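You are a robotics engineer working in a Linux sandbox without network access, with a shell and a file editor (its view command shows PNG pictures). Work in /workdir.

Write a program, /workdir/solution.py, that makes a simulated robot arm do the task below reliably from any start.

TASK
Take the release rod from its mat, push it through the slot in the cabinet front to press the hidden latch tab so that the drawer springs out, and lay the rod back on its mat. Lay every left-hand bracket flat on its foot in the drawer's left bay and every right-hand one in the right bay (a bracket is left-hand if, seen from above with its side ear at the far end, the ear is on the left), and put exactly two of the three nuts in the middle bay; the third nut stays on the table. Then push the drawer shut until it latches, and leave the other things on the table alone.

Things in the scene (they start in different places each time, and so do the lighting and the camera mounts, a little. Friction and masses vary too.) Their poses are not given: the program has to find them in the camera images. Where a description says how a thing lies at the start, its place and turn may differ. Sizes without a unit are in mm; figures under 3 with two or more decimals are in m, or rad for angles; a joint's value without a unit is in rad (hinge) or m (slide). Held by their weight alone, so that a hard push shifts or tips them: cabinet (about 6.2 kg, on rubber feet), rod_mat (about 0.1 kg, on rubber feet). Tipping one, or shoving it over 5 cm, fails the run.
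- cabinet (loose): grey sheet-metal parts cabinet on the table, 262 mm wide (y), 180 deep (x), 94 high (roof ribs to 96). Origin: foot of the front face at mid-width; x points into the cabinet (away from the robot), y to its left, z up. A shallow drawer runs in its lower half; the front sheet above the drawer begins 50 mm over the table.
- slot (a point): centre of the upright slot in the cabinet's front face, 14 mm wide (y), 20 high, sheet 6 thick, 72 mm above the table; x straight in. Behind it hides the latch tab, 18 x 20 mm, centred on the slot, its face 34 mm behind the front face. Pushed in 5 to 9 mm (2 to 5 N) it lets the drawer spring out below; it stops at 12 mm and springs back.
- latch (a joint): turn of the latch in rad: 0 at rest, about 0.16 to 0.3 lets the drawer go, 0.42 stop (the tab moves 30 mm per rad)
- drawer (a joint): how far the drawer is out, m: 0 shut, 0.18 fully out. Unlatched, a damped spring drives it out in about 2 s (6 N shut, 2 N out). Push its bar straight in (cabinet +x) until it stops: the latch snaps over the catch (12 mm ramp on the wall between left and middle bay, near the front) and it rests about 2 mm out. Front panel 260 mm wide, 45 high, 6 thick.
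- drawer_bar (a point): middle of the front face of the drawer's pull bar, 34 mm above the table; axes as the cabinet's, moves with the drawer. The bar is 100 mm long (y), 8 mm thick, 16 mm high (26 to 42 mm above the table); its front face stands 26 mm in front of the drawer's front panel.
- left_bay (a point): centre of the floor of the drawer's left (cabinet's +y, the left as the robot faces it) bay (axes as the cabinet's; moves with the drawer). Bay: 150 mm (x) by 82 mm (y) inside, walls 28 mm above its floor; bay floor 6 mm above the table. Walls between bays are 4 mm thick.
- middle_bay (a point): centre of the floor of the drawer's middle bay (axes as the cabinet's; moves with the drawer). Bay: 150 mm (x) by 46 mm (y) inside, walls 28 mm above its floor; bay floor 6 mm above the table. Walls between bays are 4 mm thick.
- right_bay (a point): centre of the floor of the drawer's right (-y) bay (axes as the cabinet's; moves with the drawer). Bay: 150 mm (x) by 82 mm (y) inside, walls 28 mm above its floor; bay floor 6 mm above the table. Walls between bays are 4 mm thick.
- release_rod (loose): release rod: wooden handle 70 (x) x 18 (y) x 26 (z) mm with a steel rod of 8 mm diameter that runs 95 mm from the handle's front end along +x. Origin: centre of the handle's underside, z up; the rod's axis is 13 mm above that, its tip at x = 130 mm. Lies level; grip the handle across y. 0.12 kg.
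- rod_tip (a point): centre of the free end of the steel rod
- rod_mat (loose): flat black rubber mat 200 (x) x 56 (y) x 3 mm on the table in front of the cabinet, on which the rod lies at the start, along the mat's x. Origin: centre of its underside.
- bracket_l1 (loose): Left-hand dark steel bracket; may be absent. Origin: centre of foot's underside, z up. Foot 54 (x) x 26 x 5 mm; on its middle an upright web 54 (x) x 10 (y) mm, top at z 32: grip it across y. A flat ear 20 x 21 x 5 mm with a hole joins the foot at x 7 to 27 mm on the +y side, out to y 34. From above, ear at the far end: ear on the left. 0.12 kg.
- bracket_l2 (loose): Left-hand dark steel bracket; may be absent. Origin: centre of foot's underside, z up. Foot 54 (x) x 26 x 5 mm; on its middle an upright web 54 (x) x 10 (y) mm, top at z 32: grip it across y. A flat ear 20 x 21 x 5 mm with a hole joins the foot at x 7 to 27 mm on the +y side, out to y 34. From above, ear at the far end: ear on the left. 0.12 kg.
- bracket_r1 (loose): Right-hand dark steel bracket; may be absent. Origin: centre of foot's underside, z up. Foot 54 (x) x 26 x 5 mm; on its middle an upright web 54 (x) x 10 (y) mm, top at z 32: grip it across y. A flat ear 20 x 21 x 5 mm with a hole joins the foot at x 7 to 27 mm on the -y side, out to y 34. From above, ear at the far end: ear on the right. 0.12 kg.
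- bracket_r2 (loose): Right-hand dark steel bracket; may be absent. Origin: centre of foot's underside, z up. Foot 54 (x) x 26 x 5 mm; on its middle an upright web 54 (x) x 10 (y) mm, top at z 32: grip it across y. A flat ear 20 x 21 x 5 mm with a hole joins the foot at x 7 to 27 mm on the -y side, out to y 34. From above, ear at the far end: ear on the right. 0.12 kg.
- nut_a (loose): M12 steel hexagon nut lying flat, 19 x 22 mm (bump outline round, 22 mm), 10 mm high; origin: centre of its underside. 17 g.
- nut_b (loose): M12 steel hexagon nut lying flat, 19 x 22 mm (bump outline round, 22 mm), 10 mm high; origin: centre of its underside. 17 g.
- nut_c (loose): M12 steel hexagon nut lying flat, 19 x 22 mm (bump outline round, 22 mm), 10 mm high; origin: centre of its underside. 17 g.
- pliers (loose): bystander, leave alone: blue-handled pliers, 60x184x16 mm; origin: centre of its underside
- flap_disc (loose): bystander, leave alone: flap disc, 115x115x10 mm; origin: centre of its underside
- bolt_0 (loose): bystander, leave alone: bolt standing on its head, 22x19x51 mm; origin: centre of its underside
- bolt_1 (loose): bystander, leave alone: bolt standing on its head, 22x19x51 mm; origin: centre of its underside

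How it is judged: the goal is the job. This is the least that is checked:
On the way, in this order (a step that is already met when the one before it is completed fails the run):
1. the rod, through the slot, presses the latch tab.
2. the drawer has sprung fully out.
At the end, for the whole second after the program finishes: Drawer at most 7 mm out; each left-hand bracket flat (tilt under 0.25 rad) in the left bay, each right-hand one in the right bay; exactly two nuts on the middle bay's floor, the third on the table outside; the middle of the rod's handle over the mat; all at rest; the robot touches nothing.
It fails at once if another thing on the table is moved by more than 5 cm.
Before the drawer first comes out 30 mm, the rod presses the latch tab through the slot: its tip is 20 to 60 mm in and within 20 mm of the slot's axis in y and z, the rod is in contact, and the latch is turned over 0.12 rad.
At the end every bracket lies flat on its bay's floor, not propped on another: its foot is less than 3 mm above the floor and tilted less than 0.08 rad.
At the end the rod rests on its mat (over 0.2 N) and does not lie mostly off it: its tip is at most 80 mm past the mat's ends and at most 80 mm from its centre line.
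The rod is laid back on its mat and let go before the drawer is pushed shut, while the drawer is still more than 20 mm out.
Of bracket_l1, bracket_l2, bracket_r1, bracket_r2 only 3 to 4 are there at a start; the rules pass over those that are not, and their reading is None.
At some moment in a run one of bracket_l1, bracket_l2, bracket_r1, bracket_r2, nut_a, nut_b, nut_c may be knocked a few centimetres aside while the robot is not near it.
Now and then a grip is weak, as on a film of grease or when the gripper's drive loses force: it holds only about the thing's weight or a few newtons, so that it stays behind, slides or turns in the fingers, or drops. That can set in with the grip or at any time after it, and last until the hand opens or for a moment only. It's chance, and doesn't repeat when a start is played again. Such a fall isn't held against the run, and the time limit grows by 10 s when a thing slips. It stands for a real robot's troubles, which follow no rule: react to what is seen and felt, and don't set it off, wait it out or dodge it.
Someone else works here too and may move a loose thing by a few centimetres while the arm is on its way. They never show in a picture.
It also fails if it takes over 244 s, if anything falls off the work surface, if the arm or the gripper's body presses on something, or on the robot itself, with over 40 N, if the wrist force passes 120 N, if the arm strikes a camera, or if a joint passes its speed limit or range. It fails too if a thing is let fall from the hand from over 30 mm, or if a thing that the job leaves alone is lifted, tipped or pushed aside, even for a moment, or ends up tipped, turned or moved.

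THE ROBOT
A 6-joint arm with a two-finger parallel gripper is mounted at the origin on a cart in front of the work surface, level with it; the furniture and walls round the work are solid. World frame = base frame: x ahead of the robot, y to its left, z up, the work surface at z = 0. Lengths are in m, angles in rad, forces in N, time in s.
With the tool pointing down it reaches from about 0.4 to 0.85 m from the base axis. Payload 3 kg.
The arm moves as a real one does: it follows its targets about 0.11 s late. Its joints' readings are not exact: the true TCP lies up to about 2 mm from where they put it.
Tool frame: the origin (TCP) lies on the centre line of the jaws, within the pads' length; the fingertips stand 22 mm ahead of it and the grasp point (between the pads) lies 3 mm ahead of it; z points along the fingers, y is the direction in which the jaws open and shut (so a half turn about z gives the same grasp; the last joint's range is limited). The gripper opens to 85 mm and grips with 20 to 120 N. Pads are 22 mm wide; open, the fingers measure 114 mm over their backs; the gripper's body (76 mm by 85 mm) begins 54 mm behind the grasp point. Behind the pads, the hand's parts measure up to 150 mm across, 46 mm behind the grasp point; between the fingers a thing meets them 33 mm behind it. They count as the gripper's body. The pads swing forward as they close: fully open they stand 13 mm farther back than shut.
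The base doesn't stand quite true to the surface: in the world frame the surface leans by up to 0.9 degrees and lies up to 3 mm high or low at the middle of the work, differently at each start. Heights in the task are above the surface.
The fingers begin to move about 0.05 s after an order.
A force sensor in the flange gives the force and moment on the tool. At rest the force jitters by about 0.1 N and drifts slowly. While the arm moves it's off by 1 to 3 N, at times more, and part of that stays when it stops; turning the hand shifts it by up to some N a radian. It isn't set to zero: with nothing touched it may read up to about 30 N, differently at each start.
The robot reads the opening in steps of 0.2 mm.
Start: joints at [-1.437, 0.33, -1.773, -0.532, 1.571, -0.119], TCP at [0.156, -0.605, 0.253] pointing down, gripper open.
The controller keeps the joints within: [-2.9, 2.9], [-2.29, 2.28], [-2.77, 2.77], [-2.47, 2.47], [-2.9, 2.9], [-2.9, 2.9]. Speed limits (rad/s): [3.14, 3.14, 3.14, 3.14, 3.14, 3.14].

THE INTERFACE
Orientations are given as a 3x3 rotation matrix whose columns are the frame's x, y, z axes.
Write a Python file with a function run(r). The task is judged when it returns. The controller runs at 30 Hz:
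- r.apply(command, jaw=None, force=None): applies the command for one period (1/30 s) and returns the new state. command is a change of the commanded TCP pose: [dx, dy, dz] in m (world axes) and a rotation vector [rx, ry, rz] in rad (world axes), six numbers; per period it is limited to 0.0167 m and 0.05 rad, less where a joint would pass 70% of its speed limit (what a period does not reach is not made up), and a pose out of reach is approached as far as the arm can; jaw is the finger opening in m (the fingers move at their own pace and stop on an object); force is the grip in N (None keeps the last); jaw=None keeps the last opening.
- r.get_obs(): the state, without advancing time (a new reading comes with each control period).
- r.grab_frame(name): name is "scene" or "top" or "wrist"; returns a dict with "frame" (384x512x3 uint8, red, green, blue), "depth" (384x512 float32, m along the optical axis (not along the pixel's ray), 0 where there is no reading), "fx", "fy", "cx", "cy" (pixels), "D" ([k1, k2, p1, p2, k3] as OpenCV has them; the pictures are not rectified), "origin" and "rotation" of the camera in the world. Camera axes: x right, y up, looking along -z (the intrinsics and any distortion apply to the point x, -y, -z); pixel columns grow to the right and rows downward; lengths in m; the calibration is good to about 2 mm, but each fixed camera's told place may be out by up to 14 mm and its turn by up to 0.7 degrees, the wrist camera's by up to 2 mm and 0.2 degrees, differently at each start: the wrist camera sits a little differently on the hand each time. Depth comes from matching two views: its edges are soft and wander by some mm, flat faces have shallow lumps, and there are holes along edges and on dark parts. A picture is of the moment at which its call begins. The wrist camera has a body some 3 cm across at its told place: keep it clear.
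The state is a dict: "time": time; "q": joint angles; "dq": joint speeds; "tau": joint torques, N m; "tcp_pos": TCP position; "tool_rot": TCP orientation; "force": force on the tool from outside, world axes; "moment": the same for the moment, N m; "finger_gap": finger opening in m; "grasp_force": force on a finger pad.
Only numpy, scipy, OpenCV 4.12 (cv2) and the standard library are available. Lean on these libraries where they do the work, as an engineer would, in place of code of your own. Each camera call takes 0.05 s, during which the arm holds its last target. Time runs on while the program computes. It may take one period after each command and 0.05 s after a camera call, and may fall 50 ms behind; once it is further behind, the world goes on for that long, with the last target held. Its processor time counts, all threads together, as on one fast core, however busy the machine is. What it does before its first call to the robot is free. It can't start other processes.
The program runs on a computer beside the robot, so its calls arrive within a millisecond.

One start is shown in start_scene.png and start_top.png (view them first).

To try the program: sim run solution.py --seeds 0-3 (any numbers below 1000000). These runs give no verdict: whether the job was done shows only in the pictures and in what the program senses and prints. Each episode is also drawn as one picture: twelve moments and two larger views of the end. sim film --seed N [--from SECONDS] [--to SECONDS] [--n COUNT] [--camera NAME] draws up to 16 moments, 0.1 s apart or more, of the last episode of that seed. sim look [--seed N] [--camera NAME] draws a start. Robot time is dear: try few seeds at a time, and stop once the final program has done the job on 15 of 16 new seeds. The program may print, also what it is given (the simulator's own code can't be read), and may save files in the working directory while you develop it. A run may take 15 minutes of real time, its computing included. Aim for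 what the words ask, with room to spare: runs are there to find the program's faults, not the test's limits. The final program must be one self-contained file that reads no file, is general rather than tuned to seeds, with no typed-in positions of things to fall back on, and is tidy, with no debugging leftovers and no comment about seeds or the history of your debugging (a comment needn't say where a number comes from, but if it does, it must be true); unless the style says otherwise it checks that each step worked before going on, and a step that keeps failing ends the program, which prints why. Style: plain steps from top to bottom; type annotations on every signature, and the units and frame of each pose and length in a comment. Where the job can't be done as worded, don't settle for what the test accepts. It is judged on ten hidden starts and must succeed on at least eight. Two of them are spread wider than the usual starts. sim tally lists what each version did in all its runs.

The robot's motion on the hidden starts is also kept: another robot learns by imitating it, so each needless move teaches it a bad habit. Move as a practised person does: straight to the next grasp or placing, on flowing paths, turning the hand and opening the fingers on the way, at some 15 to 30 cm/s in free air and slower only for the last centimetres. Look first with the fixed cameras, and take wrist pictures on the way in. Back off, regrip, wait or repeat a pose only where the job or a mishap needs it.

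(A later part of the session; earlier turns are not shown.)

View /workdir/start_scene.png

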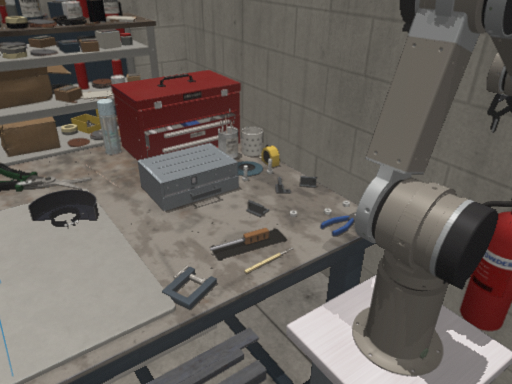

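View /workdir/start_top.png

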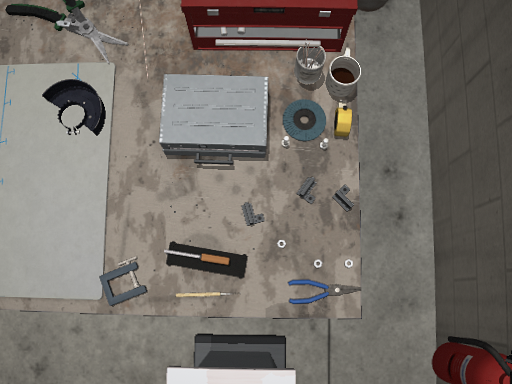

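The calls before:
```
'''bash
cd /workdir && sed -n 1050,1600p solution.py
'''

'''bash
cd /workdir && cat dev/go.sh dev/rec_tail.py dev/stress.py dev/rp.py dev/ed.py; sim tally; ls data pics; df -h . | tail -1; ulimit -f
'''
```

```text
    taken |= cv2.dilate((cv2.medianBlur(np.nan_to_num(scene.heights), 3) > 0.055).astype(np.uint8), square(25))
    # Kept clear, in m: the drawer's way, the cabinet's surroundings, the mat's surroundings.
    for pose, back, front, half in ((scene.cabinet, BAR - TRAVEL, 0, 0.135), (scene.cabinet, -0.04, 0.22, 0.17),
                                    (scene.mat, -0.12, 0.10, 0.045)):
        outline = out_of(pose, np.array([[back, -half, 0], [back, half, 0], [front, half, 0], [front, -half, 0]]))
        cv2.fillConvexPoly(taken, np.stack(cells(outline)[::-1], 1), 1)
    room = cv2.distanceTransform(1 - taken, cv2.DIST_L2, 5) * CELL
    spots = thinned(cell_points(room > 0.02, np.zeros(GRID_SHAPE)), 1500)
    here, width, options = scene.arm.goal, scene.arm.held_width, []
    for yaw in (yaw_of(here), *np.radians([-120, -90, -60, -30, 0, 30, 60, 90, 120])):
        hand = hand_over(frame(yaw=yaw), part, grip, 0.7)
        outline = np.r_[out_of(hand @ grip, corners(part.shape)), out_of(hand, fingertips(width + 0.025))]
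        least = room[cells(spots[:, None] + outline)].min(1, initial=1.0)
        costs = norm(spots[:, :2] - here[:2, 3], axis=1) + 0.05 * abs(yaw - yaw_of(here)) + 20 * np.maximum(0.022 - least, 0)
        options += [(costs[k], spots[k], hand) for k in np.argsort(costs)[:60] if least[k] > 0.006]
    obstacles = scene.obstacles(here, 0.5)
    for _, spot, hand in sorted(options, key=lambda option: option[0]):
        hand = frame(*spot) @ hand
        if within_reach(hand) and within_reach(at_height(hand, CRUISE)) and hand_room(hand, width + 0.012, obstacles) > 0.005:
            return hand
    raise Failure(f"there is no bare spot on the table for the {part.kind} in the hand")


def into_bay(scene: Scene, part: Part, grip: Pose) -> Pose:
    """The hand pose that seats the held part in its bay, clear of the one that is there already."""
    x = max(NUT_SEATS if part.kind == "nut" else BRACKET_SEATS, key=lambda seat: min(scene.seat_room(part.side, seat), 0.034))
    if part.kind == "nut":      # the jaws work along the narrow bay
        place = frame(x, 0, FLOOR, np.copysign(np.pi / 2, yaw_of(scene.arm.goal) - yaw_of(scene.cabinet)))
    else:                       # the web stands 6 mm off the bay's middle, away from the ear
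        place = frame(x, part.side * (SIDE_BAY - np.copysign(0.006, grip[1, 1])), FLOOR)
    return hand_over(scene.drawer @ place, part, grip, 0.2)


def next_part(scene: Scene) -> Part | None:
    """The part to move next: what lies wrong in the drawer, else nuts before brackets, near before far."""
    waiting = [part for part in scene.parts if not scene.stowed(part)]
    astray = [part for part in waiting if scene.bay_of(part) is not None or not part.upright]
    for side in {part.side for part in waiting if part.side and scene.bay_of(part) is None}:
        if max(scene.seat_room(side, seat) for seat in BRACKET_SEATS) < 0.031:      # one that leaves no seat free
            astray += [part for part in scene.parts if scene.bay_of(part) == side]
    if sum(scene.stowed(nut) for nut in scene.every("nut")) >= 2:
        waiting = [part for part in waiting if part.kind == "bracket"]

    def effort(part: Part) -> float:
        grasp = plan_grasp(scene, part)
        return (apart(part.pose, scene.arm.goal) + 0.08 * abs(yaw_of(grasp.hand) - yaw_of(scene.arm.goal))
                + 100 * max(0.004 - grasp.room, 0) + (0.3 if part.kind == "bracket" else 0.0 if part.seen else 0.6))

    return min(astray or waiting, key=effort, default=None)


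# ---------------------------------------------------------------- moves

def cross(scene: Scene, goal: Pose, hang: float, least: float, jaw: float | None = None) -> None:
    """Rise, then head for the point above a goal, with the corner rounded.

    `hang` (m) is how far the fingers or their load reach below the TCP, `least` (m) the TCP's
    least height on the way, `jaw` (m) the opening to take on the way.
    """
    arm = scene.arm
    way = goal[:2, 3] - arm.goal[:2, 3]
    tops = scene.obstacles(goal, norm(way) + 0.05)
    share = np.clip((tops[:, :2] - arm.goal[:2, 3]) @ way / max(way @ way, 1e-9), 0, 1)
    under = norm(tops[:, :2] - arm.goal[:2, 3] - share[:, None] * way, axis=1) < 0.05
    height = max(least, tops[under, 2].max(initial=0) + 0.010 + hang)
    if arm.goal[2, 3] < height - 0.01:
        arm.move(at_height(arm.goal, height))
        arm.run(lead=0.3)
    if jaw is not None:
        arm.jaw = jaw
    arm.move(at_height(goal, height))


def take(scene: Scene, plan: Callable[[View | None], Grasp | None]) -> Grasp:
    """Go to a grasp, planning it anew from each picture on the way in, and close the fingers.

    `plan` returns None for a picture that doesn't show the thing.
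    """
    arm = scene.arm

    def hover(grasp: Grasp) -> Pose:
        return grasp.hand @ frame(z=max(HOVER - grasp.hand[2, 3], 0.035))

    grasp = plan(None)
    cross(scene, hover(grasp), FINGERTIP, max(CRUISE, hover(grasp)[2, 3]), grasp.opening)
    arm.run(lead=0.25)
    for picture in range(5):
        seen = plan(scene.look())
        if seen is None and picture > 1:
            raise Mishap("the wrist camera doesn't show it")
        grasp, before = seen or plan(None), grasp
        arm.jaw = grasp.opening
        shift, turn = apart(grasp.hand, before.hand), abs(yaw_of(grasp.hand) - yaw_of(before.hand))
        if seen and picture and shift < 0.005 and turn < 0.2:
            break
        far = shift > 0.012 or turn > 0.3
        arm.move(hover(grasp) if grasp.room > 0 else at_height(hover(grasp), arm.goal[2, 3]), FAST if far else BRISK)
        if not arm.run(lead=0.1 if far else 0.2, limit=BUMP + 8 * turn):
            raise Mishap("the hand bumped into something")
    else:
        raise Mishap("it doesn't stay in one place")
    if grasp.room < 0:
        raise Mishap("there is no room for the fingers")
    arm.move(grasp.hand, SLOW if grasp.room > 0.005 else SLOW / 2)
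    if not arm.run(limit=BUMP):
        raise Mishap("the fingers bumped into something")
    arm.close()
    gap = arm.gap
    if abs(gap - grasp.width) > 0.004 + 0.15 * grasp.width:
        arm.open(max(grasp.opening, gap + 0.006))
        raise Mishap(f"the fingers closed to {gap * 1000:.0f} mm")
    arm.held_width = min(gap, grasp.width)
    return grasp


def set_down(arm: Arm, aim: Callable[[], Pose]) -> bool:
    """Lower the load to the hand pose that `aim` takes from a picture, and let go.

    If it touches well short of that, lift it and aim again. Returns whether it got all the way down.
    """
    for attempt in range(3):
        arm.run(lead=0.25 if attempt == 0 else 0.0)
        hand, height = aim(), arm.goal[2, 3]
        if apart(hand, arm.goal) > 0.008 or np.abs(numbers(hand) - numbers(arm.goal))[3:].max() > 0.1:
            arm.move(at_height(hand, height))
            arm.run(lead=0.15)
        arm.move(at_height(hand, hand[2, 3] + 0.012), BRISK)
        if arm.run(lead=0.2, limit=BUMP):
            arm.move(hand, 0.045)
            arm.run(limit=0.7 * BUMP)
        arm.wait(0.07)
        down = arm.hand[2, 3] - hand[2, 3] < 0.008
        if down or attempt == 2:
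            break
        print("the load touched too early; looking again")
        arm.move(at_height(arm.goal, height))
    arm.open(arm.gap + 0.011)
    return down


def look_from_above(scene: Scene, place: Pose, height: float) -> View:
    """After a mishap: see a place from a TCP height (m), past open fingers."""
    arm = scene.arm
    distance = norm(place[:2, 3])
    x, y = place[:2, 3] * np.clip(distance, 0.42, 0.80) / distance
    cross(scene, frame(x, y, 0, np.clip(yaw_of(arm.goal), -1.8, 1.8)), FINGERTIP, height, 0.045)
    arm.run(lead=0.05)
    return scene.look()


def search(scene: Scene, place: Pose, found_in: Callable[[View], bool]) -> bool:
    """Look at a place and then round it until a picture shows what is sought."""
    for x, y, height in ((0, 0, CRUISE), (-0.02, 0, 0.18), (0.05, 0.07, 0.18), (0.05, -0.07, 0.18),     # m
                         (-0.08, -0.07, 0.18), (-0.08, 0.07, 0.18)):
        if found_in(look_from_above(scene, frame(x, y) @ place, height)):
            return True
    return False


def find_lost_parts(scene: Scene) -> None:
    """Find again the parts that have been dropped or have gone from their places."""
    for part in list(scene.lost):
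        def found_in(view: View) -> bool:
            return part in scene.parts and part.certain or part.kind == "bracket" and scene.track_fallen(view, part)

        if part in scene.lost and not search(scene, part.pose, found_in):
            if len(scene.every("bracket")) < scene.bracket_count or len(scene.every("nut")) < 2:
                raise Failure(f"a {part.kind} can't be found again")
            print(f"a {part.kind} wasn't found again; going on with the parts that are in sight")
        scene.lost = [other for other in scene.lost if other is not part]


def seen_grip(view: View, part: Part, grip: Pose) -> Pose:
    """The grip on a bracket as a picture shows it, in case it has slid or turned between the pads."""
    points = into(view.hand, view.where(view.crisp & (view.z > 0.050), 3))
    points = points[(np.abs(points[:, 0]) < 0.05) & (np.abs(points[:, 1]) < 0.038) & (points[:, 2] > -0.07)]
    for pitch in (0, 0.4, -0.4, 0.8, -0.8):
        turned = frame(z=-0.010, pitch=pitch) @ frame(z=0.010) @ grip
        pose, share = fit_shape(part.shape, points, turned, [0, 1, 2, 4], (0.012, 0.003))
        if share > 0.8:
            return frame(y=-pose[1, 3]) @ pose
    return grip


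def move_part(scene: Scene, part: Part, hand_for: Callable[[Scene, Part, Pose], Pose]) -> None:
    """Pick up a part and set it down where `hand_for` says; one that is held awkwardly goes on the table."""
    arm = scene.arm

    def plan(view: View | None) -> Grasp | None:
        nonlocal known
        if view is not None:
            if part not in scene.parts:
                raise Mishap("it isn't where it was")
            if not part.upright:
                scene.track_fallen(view, part)
            if part.pose is known or not part.certain:
                return None
        known = part.pose
        return plan_grasp(scene, part)

    known = part.pose       # each sighting gives the part a new pose
    try:
        grasp = take(scene, plan)
    except Mishap:
        scene.lose(part)
        raise
    grip = inv(grasp.hand) @ part.pose
    grip[[0, 2], 3] = (inv(arm.hand) @ part.pose)[[0, 2], 3]
    scene.parts.remove(part)
    scene.forget(part.shape, part.pose)
    by_web = part.kind == "bracket" and grasp.width < 0.02
    if part.kind == "bracket" and not (by_web and abs(pitch_to_stand(grip)) < 0.45):
        hand_for = onto_table

    def aim() -> Pose:
        nonlocal grip
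        view = scene.look()
        if by_web:
            grip = seen_grip(view, part, grip)
            print("grip", numbers(grip))
        tilt = abs(pitch_to_stand(grip))
        if hand_for is into_bay and tilt < 0.5:
            return into_bay(scene, part, grip)
        return onto_table(scene, part, grip) if by_web and tilt > 0.1 else hand

    try:
        hand = hand_for(scene, part, grip)
        hang = max(-out_of(at_height(pose, 0) @ grip, corners(part.shape))[:, 2].min() for pose in (arm.goal, hand))
        cross(scene, hand, hang, CARRY + hang)
        down = set_down(arm, aim)
    except Mishap:
        part.pose = frame(*arm.hand[:2, 3])
        scene.lost.append(part)
        raise
    part.pose, part.seen = arm.hand @ grip, False
    if down and part.pose[2, 2] > 0.995:
        part.pose = frame(*part.pose[:2, 3], scene.support(part.pose[:3, 3]), yaw_of(part.pose))
        scene.parts.append(part)
    else:
        scene.lost.append(part)


def take_rod(scene: Scene, lean: float) -> Pose:
    """Grasp the rod with the hand pitched by up to `lean`; returns the grip."""
    def plan(view: View | None) -> Grasp | None:
        if view is not None:
            scene.track_mat(view)
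        return plan_rod_grasp(scene, lean) if view is None or scene.track_rod(view) else None

    take(scene, plan)
    scene.forget(ROD, scene.rod)
    rod = inv(scene.arm.hand) @ scene.rod
    return along(rod[:3, 3] * [1, 0, 1], rod[:3, 0] * [1, 0, 1])


def look_at_rod(scene: Scene, grip: Pose) -> tuple[View, Pose]:
    """Take a picture with the rod in the hand; also returns the grip as it shows it."""
    view = scene.look()
    seen = fit_rod(view, view.hand @ grip)
    if seen is None:
        print("rod not seen")
        return view, grip
    rod = inv(view.hand) @ seen
    print("rod grip", numbers(rod))
    return view, along(rod[:3, 3], rod[:3, 0])


def press_latch(scene: Scene, grip: Pose) -> Pose:
    """Carry the rod to the slot, press the tab and draw back; returns the grip.

    Gives up early if the rod slips, or if a part has come to lie in the drawer's way.
    """
    arm = scene.arm
    taken = grip

    def hand_for(depth: float, rise: float = 0.0) -> Pose:
        """The hand pose with the rod's tip `depth` behind the slot's mouth and `rise` over its axis, m."""
        return slot @ frame(x=depth - ROD_TIP, z=rise) @ inv(grip)

    def must_give_up() -> bool:
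        x, _, z, _, pitch, _ = numbers(inv(taken) @ grip)
        if abs(x) > 0.006 or abs(z) > 0.006 or abs(pitch) > 0.10 or arm.state["grasp_force"] < GRIP_FORCE / 4:
            print("the grip on the rod has given way")
            return True
        return any(blocks_drawer(scene, part, -0.008) for part in scene.parts)

    arm.move(at_height(arm.goal, arm.goal[2, 3] + 0.05), 0.2)
    arm.run(lead=0.35)
    for attempt in range(4):
        slot = scene.cabinet @ frame(y=-0.008 * attempt, z=SLOT_HEIGHT)     # until it is seen: the cabinet's middle
        x, y, z, yaw, _, _ = numbers(hand_for(-0.030, 0.060))
        arm.move(frame(x, y, z, yaw, LEAN - 0.05))
        arm.run(lead=0.18 if attempt == 0 else 0.0)
        view, grip = look_at_rod(scene, grip)
        slot, cabinet = find_slot(view, scene.cabinet), scene.cabinet
        print("slot", None if slot is None else numbers(inv(scene.cabinet) @ slot)[1], numbers(scene.cabinet), scene.out)
        if scene.out > AJAR or must_give_up():
            break
        if slot is None:
            continue
        arm.move(hand_for(-0.010), BRISK)
        arm.run(lead=0.1)
        view, grip = look_at_rod(scene, grip)
        closer = find_slot(view, scene.cabinet)
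        print("closer", None if closer is None else numbers(inv(slot) @ closer), numbers(inv(cabinet) @ scene.cabinet))
        if must_give_up():
            break
        if closer is not None:
            slot = closer
        elif apart(cabinet, scene.cabinet) > 0.004:
            continue
        arm.move(hand_for(-0.007), SLOW)
        arm.run(lead=0.12 if apart(arm.goal, view.hand) < 0.012 else 0.0)
        unloaded = arm.state["force"]
        arm.move(hand_for(TAB - 0.002), 0.07)
        if arm.run(lead=0.18, limit=8.0, unloaded=unloaded):
            arm.move(hand_for(TAB + 0.011 + 0.002 * attempt), CREEP)
            arm.run(limit=12.0, unloaded=unloaded)
            arm.wait(0.13)
        arm.move(hand_for(-0.020), SLOW)
        arm.run(lead=0.2)
        view, grip = look_at_rod(scene, grip)
        if scene.out > AJAR or must_give_up():
            break
        print("the drawer hasn't moved; pressing again")
    return grip


def lay_rod(scene: Scene, grip: Pose) -> None:
    """Lay the held rod along the middle of its mat."""
    arm = scene.arm

    def hand_for() -> Pose:
        """The hand pose with the rod resting on the mat, as level as the hand can hold it."""
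        flip = 1 if grip[0, 0] > 0 else -1
        hand = frame(pitch=np.clip(pitch_to_stand(grip), -0.7, 0.3))
        shape = ROD if arm.held_width < 0.02 else ROD[:, [0, 2, 1, 3, 5, 4]]
        lowest = min(out_of(hand @ grip, corners(shape))[:, 2].min(), out_of(hand, fingertips(0))[:, 2].min() - 0.002)
        x, y, _ = (hand @ grip)[:3, 3]
        return scene.mat @ frame(flip * ROD_ON_MAT - x, -y, 2 * MAT[0, 5] + 0.001 - lowest) @ hand

    def aim() -> Pose:
        nonlocal grip
        view, grip = look_at_rod(scene, grip)
        scene.track_mat(view)
        return hand_for()

    x, y, _ = into(scene.cabinet, out_of(arm.goal @ grip, np.array([ROD_TIP, 0, 0])))     # m, cabinet frame: the tip
    if x > -0.010 and abs(y) < 0.13:
        arm.move(arm.goal @ grip @ frame(x=-x - 0.015) @ inv(grip), SLOW)
        arm.run(lead=0.15)
    if out_of(arm.goal @ grip, corners(ROD))[:, 2].min() < 0.052:
        hang = -out_of(at_height(arm.goal, 0) @ grip, corners(ROD))[:, 2].min()
        cross(scene, hand_for(), hang, CARRY + hang)
    else:
        arm.move(at_height(hand_for(), 0.105))
    down = set_down(arm, aim)
    scene.rod = arm.hand @ grip
    if not down or abs(scene.rod[2, 0]) > 0.1:
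        raise Mishap("it didn't come down flat")


# ---------------------------------------------------------------- steps

def survey(arm: Arm) -> Scene:
    """Find everything with the top camera, then set that right with wrist pictures on the way in."""
    picture = arm.robot.grab_frame("top")
    points = View(picture, np.eye(4), arm.hand).points[::23]    # m, world frame
    in_reach = (points[:, 0] > 0.3) & (norm(points[:, :2], axis=1) < 0.9)
    top_table = plane_frame(fit_plane(points[in_reach], (0.05, 0.015, 0.006))[0])
    top = View(picture, top_table, arm.hand)
    cabinet, rods, hints = spot_cabinet(top), spot_rod(top), spot_brackets(top) + spot_nuts(top)
    if not rods or not hints:
        raise Failure("the top camera doesn't show the rod and the parts")
    scene = Scene(arm, top_table, cabinet, rods[0])

    x, y = np.median([hint.pose[:2, 3] for hint in hints], axis=0)
    arm.jaw = 0.040
    arm.move(frame(max(x, 0.48), y, 0.23, yaw=0.4, pitch=-0.3))
    for lead in (1.0, 0.38):
        arm.run(lead=lead)
        scene.look()

    shifts = np.array([part.pose[:2, 3] - hint.pose[:2, 3] for part in scene.parts for hint in hints
                       if part.kind == hint.kind and apart(part.pose, hint.pose) < 0.04]).reshape(-1, 2)
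    if len(shifts):     # the top camera's error is the shift on which most parts agree
        agree = norm(shifts[:, None] - shifts, axis=2) < 0.008
        shift = frame(*shifts[agree[agree.sum(1).argmax()]].mean(0))
        scene.cabinet, scene.rod, scene.mat = shift @ cabinet, shift @ scene.rod, shift @ scene.mat
        scene.top_table = top_table @ inv(shift)
        for hint in hints:
            hint.pose = shift @ hint.pose
    scene.add_hints(hints)
    scene.bracket_count = int(np.clip(len(scene.every("bracket")), 3, 4))
    print("survey", [(p.kind[0], p.side, p.seen, *p.pose[:2, 3].round(3).tolist()) for p in scene.parts], numbers(scene.cabinet))
    return scene


def clear_the_way(scene: Scene) -> None:
    """Move aside any part that lies where the drawer runs."""
    for _ in range(2 * TRIES):
        find_lost_parts(scene)
        blockers = [part for part in scene.parts if blocks_drawer(scene, part, 0.007)]
        if not blockers:
            return
        part = min(blockers, key=lambda part: apart(part.pose, scene.arm.goal))
        try:
            move_part(scene, part, onto_table)
            print(f"moved a {part.kind} out of the drawer's way")
        except Mishap as mishap:
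            print(f"moving a {part.kind} aside: {mishap}")
    raise Failure("a part can't be moved out of the drawer's way")


def open_drawer(scene: Scene) -> None:
    """Press the latch with the rod and lay the rod back. A rod that has fallen goes back to its mat first."""
    for _ in range(TRIES):
        try:
            to_press = scene.out < AJAR and scene.rod_on_mat() and abs(yaw_of(scene.rod)) < ROD_YAW
            if to_press:
                clear_the_way(scene)
            grip = take_rod(scene, LEAN if to_press else 0.0)
            if to_press:
                grip = press_latch(scene, grip)
            lay_rod(scene, grip)
        except Mishap as mishap:
            print(f"handling the rod: {mishap}")
            if not search(scene, scene.arm.goal, scene.track_rod):
                raise Failure("the rod can't be found again") from None
        if scene.out > AJAR and scene.rod_on_mat():
            print("the drawer is open and the rod is back on its mat")
            return
    raise Failure("the drawer isn't open with the rod back on its mat")


def let_drawer_out(scene: Scene) -> None:
    """See that the drawer has come fully out, and free it if it hasn't."""
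    for _ in range(TRIES):
        if scene.out > TRAVEL - 0.010:
            return
        before = scene.out
        look_from_above(scene, scene.drawer, CRUISE)
        if scene.out < before + 0.003:
            clear_the_way(scene)
    raise Failure("the drawer doesn't come fully out")


def pushing_hand(scene: Scene, out: float) -> Pose:
    """The hand pose with the shut fingers against the bar of a drawer that is `out` (m) out."""
    return scene.cabinet @ frame(BAR - out, 0, 0.031, pitch=-0.15) @ frame(-PAD, 0, FINGERTIP)


def stow_parts(scene: Scene) -> None:
    """Fill the bays, then head for the drawer's bar, checking on the way that all is in its place."""
    arm, table_checked = scene.arm, False
    for _ in range(6 + 2 * TRIES):
        find_lost_parts(scene)
        part = next_part(scene)
        if part is not None:
            try:
                move_part(scene, part, into_bay)
                print(f"set down a {part.kind}", part.side, numbers(inv(scene.drawer) @ part.pose)[:4], scene.out)
            except Mishap as mishap:
                print(f"stowing a {part.kind}: {mishap}")
            continue

        if not table_checked:
            scene.add_hints(spot_brackets(View(arm.robot.grab_frame("top"), scene.top_table, arm.hand)))
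            table_checked = True
            if next_part(scene) is not None:
                continue
        arm.move(at_height(arm.goal, 0.13))
        arm.run(lead=0.3)
        arm.move(at_height(pushing_hand(scene, scene.out + 0.012), 0.12))
        arm.run(lead=0.45)
        scene.look()
        arm.jaw = 0.0
        arm.run(lead=0.25)
        scene.look()
        for part in [part for part in scene.parts if scene.stowed(part) and not part.certain]:
            scene.lose(part)
        print("check", [(p.kind[0], p.side, p.seen, *numbers(inv(scene.drawer) @ p.pose)[:4].round(3).tolist()) for p in scene.parts], len(scene.lost))
        if scene.lost or next_part(scene) is not None:
            continue
        if len(scene.every("bracket")) < 3 or sum(scene.stowed(nut) for nut in scene.every("nut")) != 2:
            raise Failure("not all the parts have been found")
        return
    raise Failure("the parts don't get into their bays")


def shut_drawer(scene: Scene) -> None:
    """Push the bar until the drawer stops, back off, and see that it stays shut."""
    arm = scene.arm
    for attempt in range(3):
        arm.move(pushing_hand(scene, scene.out + 0.012), 0.2)
        if not arm.run(lead=0.15, limit=BUMP):
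            raise Failure("the fingers bumped into something in front of the drawer")
        unloaded = arm.state["force"]
        # Each stage: how far out it ends (m), its speed (m/s), its lead (s), the force that stops it (N).
        # The latch rides over the catch from about 20 to 9 mm out; the last stage feels for the stop.
        for out, speed, lead, limit in ((0.020, 0.15, 0.25, 30.0), (0.005, 0.04, 0.1, 35.0), (-0.010, 0.012, 1.2, 35.0)):
            arm.move(pushing_hand(scene, out), speed)
            if not arm.run(lead, limit, unloaded):
                break
        arm.run(limit=17.0 + 6 * attempt, unloaded=unloaded)
        arm.move(arm.goal @ frame(x=-0.02, z=0.06), 0.2)
        arm.run()
        scene.look()
        print("out", scene.out)
        if scene.out < 0.006:
            return
        print("the drawer hasn't latched; pushing again")
        arm.move(at_height(pushing_hand(scene, TRAVEL + 0.012), CRUISE))
        arm.run()
        scene.look()
    raise Failure("the drawer doesn't latch")


def run(r: Any) -> None:
    try:
        scene = survey(Arm(r))
        open_drawer(scene)
        let_drawer_out(scene)
        stow_parts(scene)
        shut_drawer(scene)
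        print("done")
    except Failure as failure:
        print(f"stopped: {failure}")
```

```text
cd /workdir; cat solution.py $2 dev/rec_tail.py > dev/rec.py; sim run dev/rec.py --seeds $1


# ---- development recorder
_run = run
def run(r):
    import pickle, time, builtins, traceback
    log, frames = [], []
    class Rec:
        def get_obs(s): return r.get_obs()
        def apply(s, c, jaw=None, force=None):
            o = r.apply(c, jaw=jaw, force=force); log.append((np.array(c), jaw, o)); return o
        def grab_frame(s, n):
            o = r.get_obs(); f = r.grab_frame(n); frames.append((n, o, f)); return f
    globals()['print'] = lambda *a: builtins.print(f"[{r.get_obs()['time']:.1f}]", *a)
    np.set_printoptions(suppress=True, precision=4, linewidth=170)
    try:
        _run(Rec())
    except Exception:
        traceback.print_exc()
    key = "%05d" % int(abs(frames[0][2]['origin'][0]) * 1e7 % 1e5)
    builtins.print('record', key)
    with open(f'data/r_{key}.pkl', 'wb') as f: pickle.dump((log, frames), f)


# ---- development fault injection: let things go in mid-carry
_tick = Arm.tick
_st = dict(n=0, t0=None, at=None, until=-1, done=set(), rng=None)
def _faulty(self, pace=1.0):
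    t = self.state['time']
    if _st['rng'] is None: _st['rng'] = np.random.default_rng(int(abs(self.state['force'][0]) * 1e4))
    if self.held_width and _st['t0'] is None:
        _st['t0'] = t; _st['n'] += 1
        rod = abs(numbers(self.hand)[4] - LEAN) < 0.2 and self.held_width < 0.02
        key = 'rod' if rod else _st['n']
        _st['at'] = None
        if rod and 'rod' not in _st['done']: _st['at'] = t + _st['rng'].choice([1.0, 1.6, 2.2, 5.6, 6.0]); _st['done'].add('rod')
        elif not rod and len(_st['done']) < 5 and _st['n'] % 2 == 0 and self.held_width < 0.02:
            _st['at'] = t + _st['rng'].uniform(0.7, 1.5); _st['done'].add(key)
    if not self.held_width: _st['t0'] = _st['at'] = None
    if _st['at'] and t > _st['at']:
        _st['at'] = None; _st['until'] = t + 0.25; _st['gap'] = self.gap + 0.005; print('INJECT drop', self.hand[:3, 3])
    jaw = self.jaw
    if t < _st['until']: self.jaw = _st['gap']
    _tick(self, pace)
    self.jaw = jaw
Arm.tick = _faulty
_tf = Scene.track_fallen
def _spy(self, view, part):
    ok = _tf(self, view, part); print('fallen', ok, numbers(part.pose)); return ok
Scene.track_fallen = _spy
_take = take
def take(scene, plan):
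    g = _take(scene, plan); print('took', numbers(g.hand), g.opening, g.width, round(g.room, 4)); return g
import sys;sys.path.insert(0,'/workdir')
from solution import *
import solution as S,pickle,glob,time
from lib import hcol
np.set_printoptions(suppress=True,precision=4,linewidth=170)
class End(Exception): pass
class Replay:
    def __init__(s,key,until=1e9):
        s.log,s.frames=pickle.load(open(f'/workdir/data/r_{key}.pkl','rb'));s.i=0;s.k=0;s.o=s.frames[0][1];s.until=until
    def get_obs(s): return s.o
    def apply(s,c,jaw=None,force=None):
        if s.i>=len(s.log) or s.o['time']>s.until: raise End()
        s.o=s.log[s.i][2];s.i+=1;return s.o
    def grab_frame(s,n):
        if s.k>=len(s.frames): raise End()
        s.k+=1;return s.frames[s.k-1][2]
def replay(key,until):
    r=Replay(key,until);keep={}
    init=Scene.__init__
    def spy(self,*a): init(self,*a);keep['s']=self
    Scene.__init__=spy
    try: S.run(r)
    except End: pass
    Scene.__init__=init
    return keep['s'],r
def showmap(sc,fn='/workdir/m.png'):
    im=hcol(np.nan_to_num(sc.heights),-0.005,0.06,~np.isnan(sc.heights))
    for p in sc.parts:
        i,j=cells(out_of(p.pose,corners(p.shape)));im[i,j]=255
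    cv2.imwrite(fn,cv2.resize(im[::-1,::-1],None,fx=3,fy=3,interpolation=cv2.INTER_NEAREST))
def sheet(key,idx,fn='/workdir/m.png',cols=2,hi=0.06):
    from lib import cloud
    log,frames=pickle.load(open(f'/workdir/data/r_{key}.pkl','rb'));ims=[]
    for k in idx:
        n,o,f=frames[k];im=f['frame'][...,::-1].copy();cv2.putText(im,f"{k} t={o['time']:.1f} z={o['tcp_pos'][2]:.3f}",(5,20),0,0.6,(0,255,255),2)
        ims.append(np.hstack([im,hcol(cloud(f)[...,2],-0.01,hi,f['depth']>0)]) if hi else im)
    while len(ims)%cols: ims.append(ims[0]*0)
    cv2.imwrite(fn,np.vstack([np.hstack(ims[i:i+cols]) for i in range(0,len(ims),cols)]))
import re
def sub(old,new,path='/workdir/solution.py'):
    s=open(path).read(); assert s.count(old)==1,(s.count(old),old); open(path,'w').write(s.replace(old,new))
def block(start,end,new,path='/workdir/solution.py'):
    s=open(path).read(); assert s.count(start)==1,(s.count(start),start); i=s.index(start); j=s.index(end,i+1) if end else len(s); open(path,'w').write(s[:i]+new+s[j:])
version 1, dev/probe0.py: 3 runs, on seeds 0-2; peak wrist force 0 N, highest fall 0 mm, largest shift of a thing to be left alone 0 mm
version 2, dev/probe1.py: 1 runs, on seeds 1; peak wrist force 2 N, highest fall 0 mm, largest shift of a thing to be left alone 0 mm
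version 3, dev/rec.py: 1 runs, on seeds 1; peak wrist force 3 N, highest fall 0 mm, largest shift of a thing to be left alone 0 mm
version 4, dev/rec.py: 1 runs, on seeds 1; peak wrist force 24 N, highest fall 0 mm, largest shift of a thing to be left alone 0 mm
version 5, dev/rec.py: 1 runs, on seeds 1; peak wrist force 17 N, highest fall 1 mm, largest shift of a thing to be left alone 0 mm
version 6, dev/rec.py: 2 runs, on seeds 0-1; peak wrist force 56 N, highest fall 0 mm, largest shift of a thing to be left alone 0 mm
version 7, dev/rec.py: 3 runs, on seeds 2-4; peak wrist force 98 N, highest fall 0 mm, largest shift of a thing to be left alone 0 mm
version 8, dev/rec.py: 3 runs, on seeds 5-7; peak wrist force 58 N, highest fall 87 mm, largest shift of a thing to be left alone 0 mm
The program as it stands hasn't run.
data:
p1.pkl
r_06258.pkl
r_52593.pkl
r_63844.pkl
r_64015.pkl
r_90707.pkl
r_92210.pkl
r_94103.pkl
r_99519.pkl
s_34234.pkl
s_39279.pkl
s_81096.pkl

pics:
film_12_2.png
film_12_3.png
film_12_4.png
film_15_5.png
film_15_6.png
film_15_7.png
film_4_1.png
film_5_1.png
film_6_1.png
film_7_1.png
film_9_0.png
film_9_1.png
look_1.png
look_10.png
look_11.png
look_12.png
look_13.png
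look_14.png
look_15.png
look_16.png
look_17.png
look_18.png
look_19.png
look_2.png
look_20.png
look_21.png
look_22.png
look_23.png
look_24.png
look_25.png
look_26.png
look_27.png
look_28.png
look_29.png
look_3.png
look_30.png
look_31.png
look_4.png
look_5.png
look_6.png
look_7.png
look_8.png
look_9.png
/dev/vda        252G  2.9G   79G   4% /
unlimited
```

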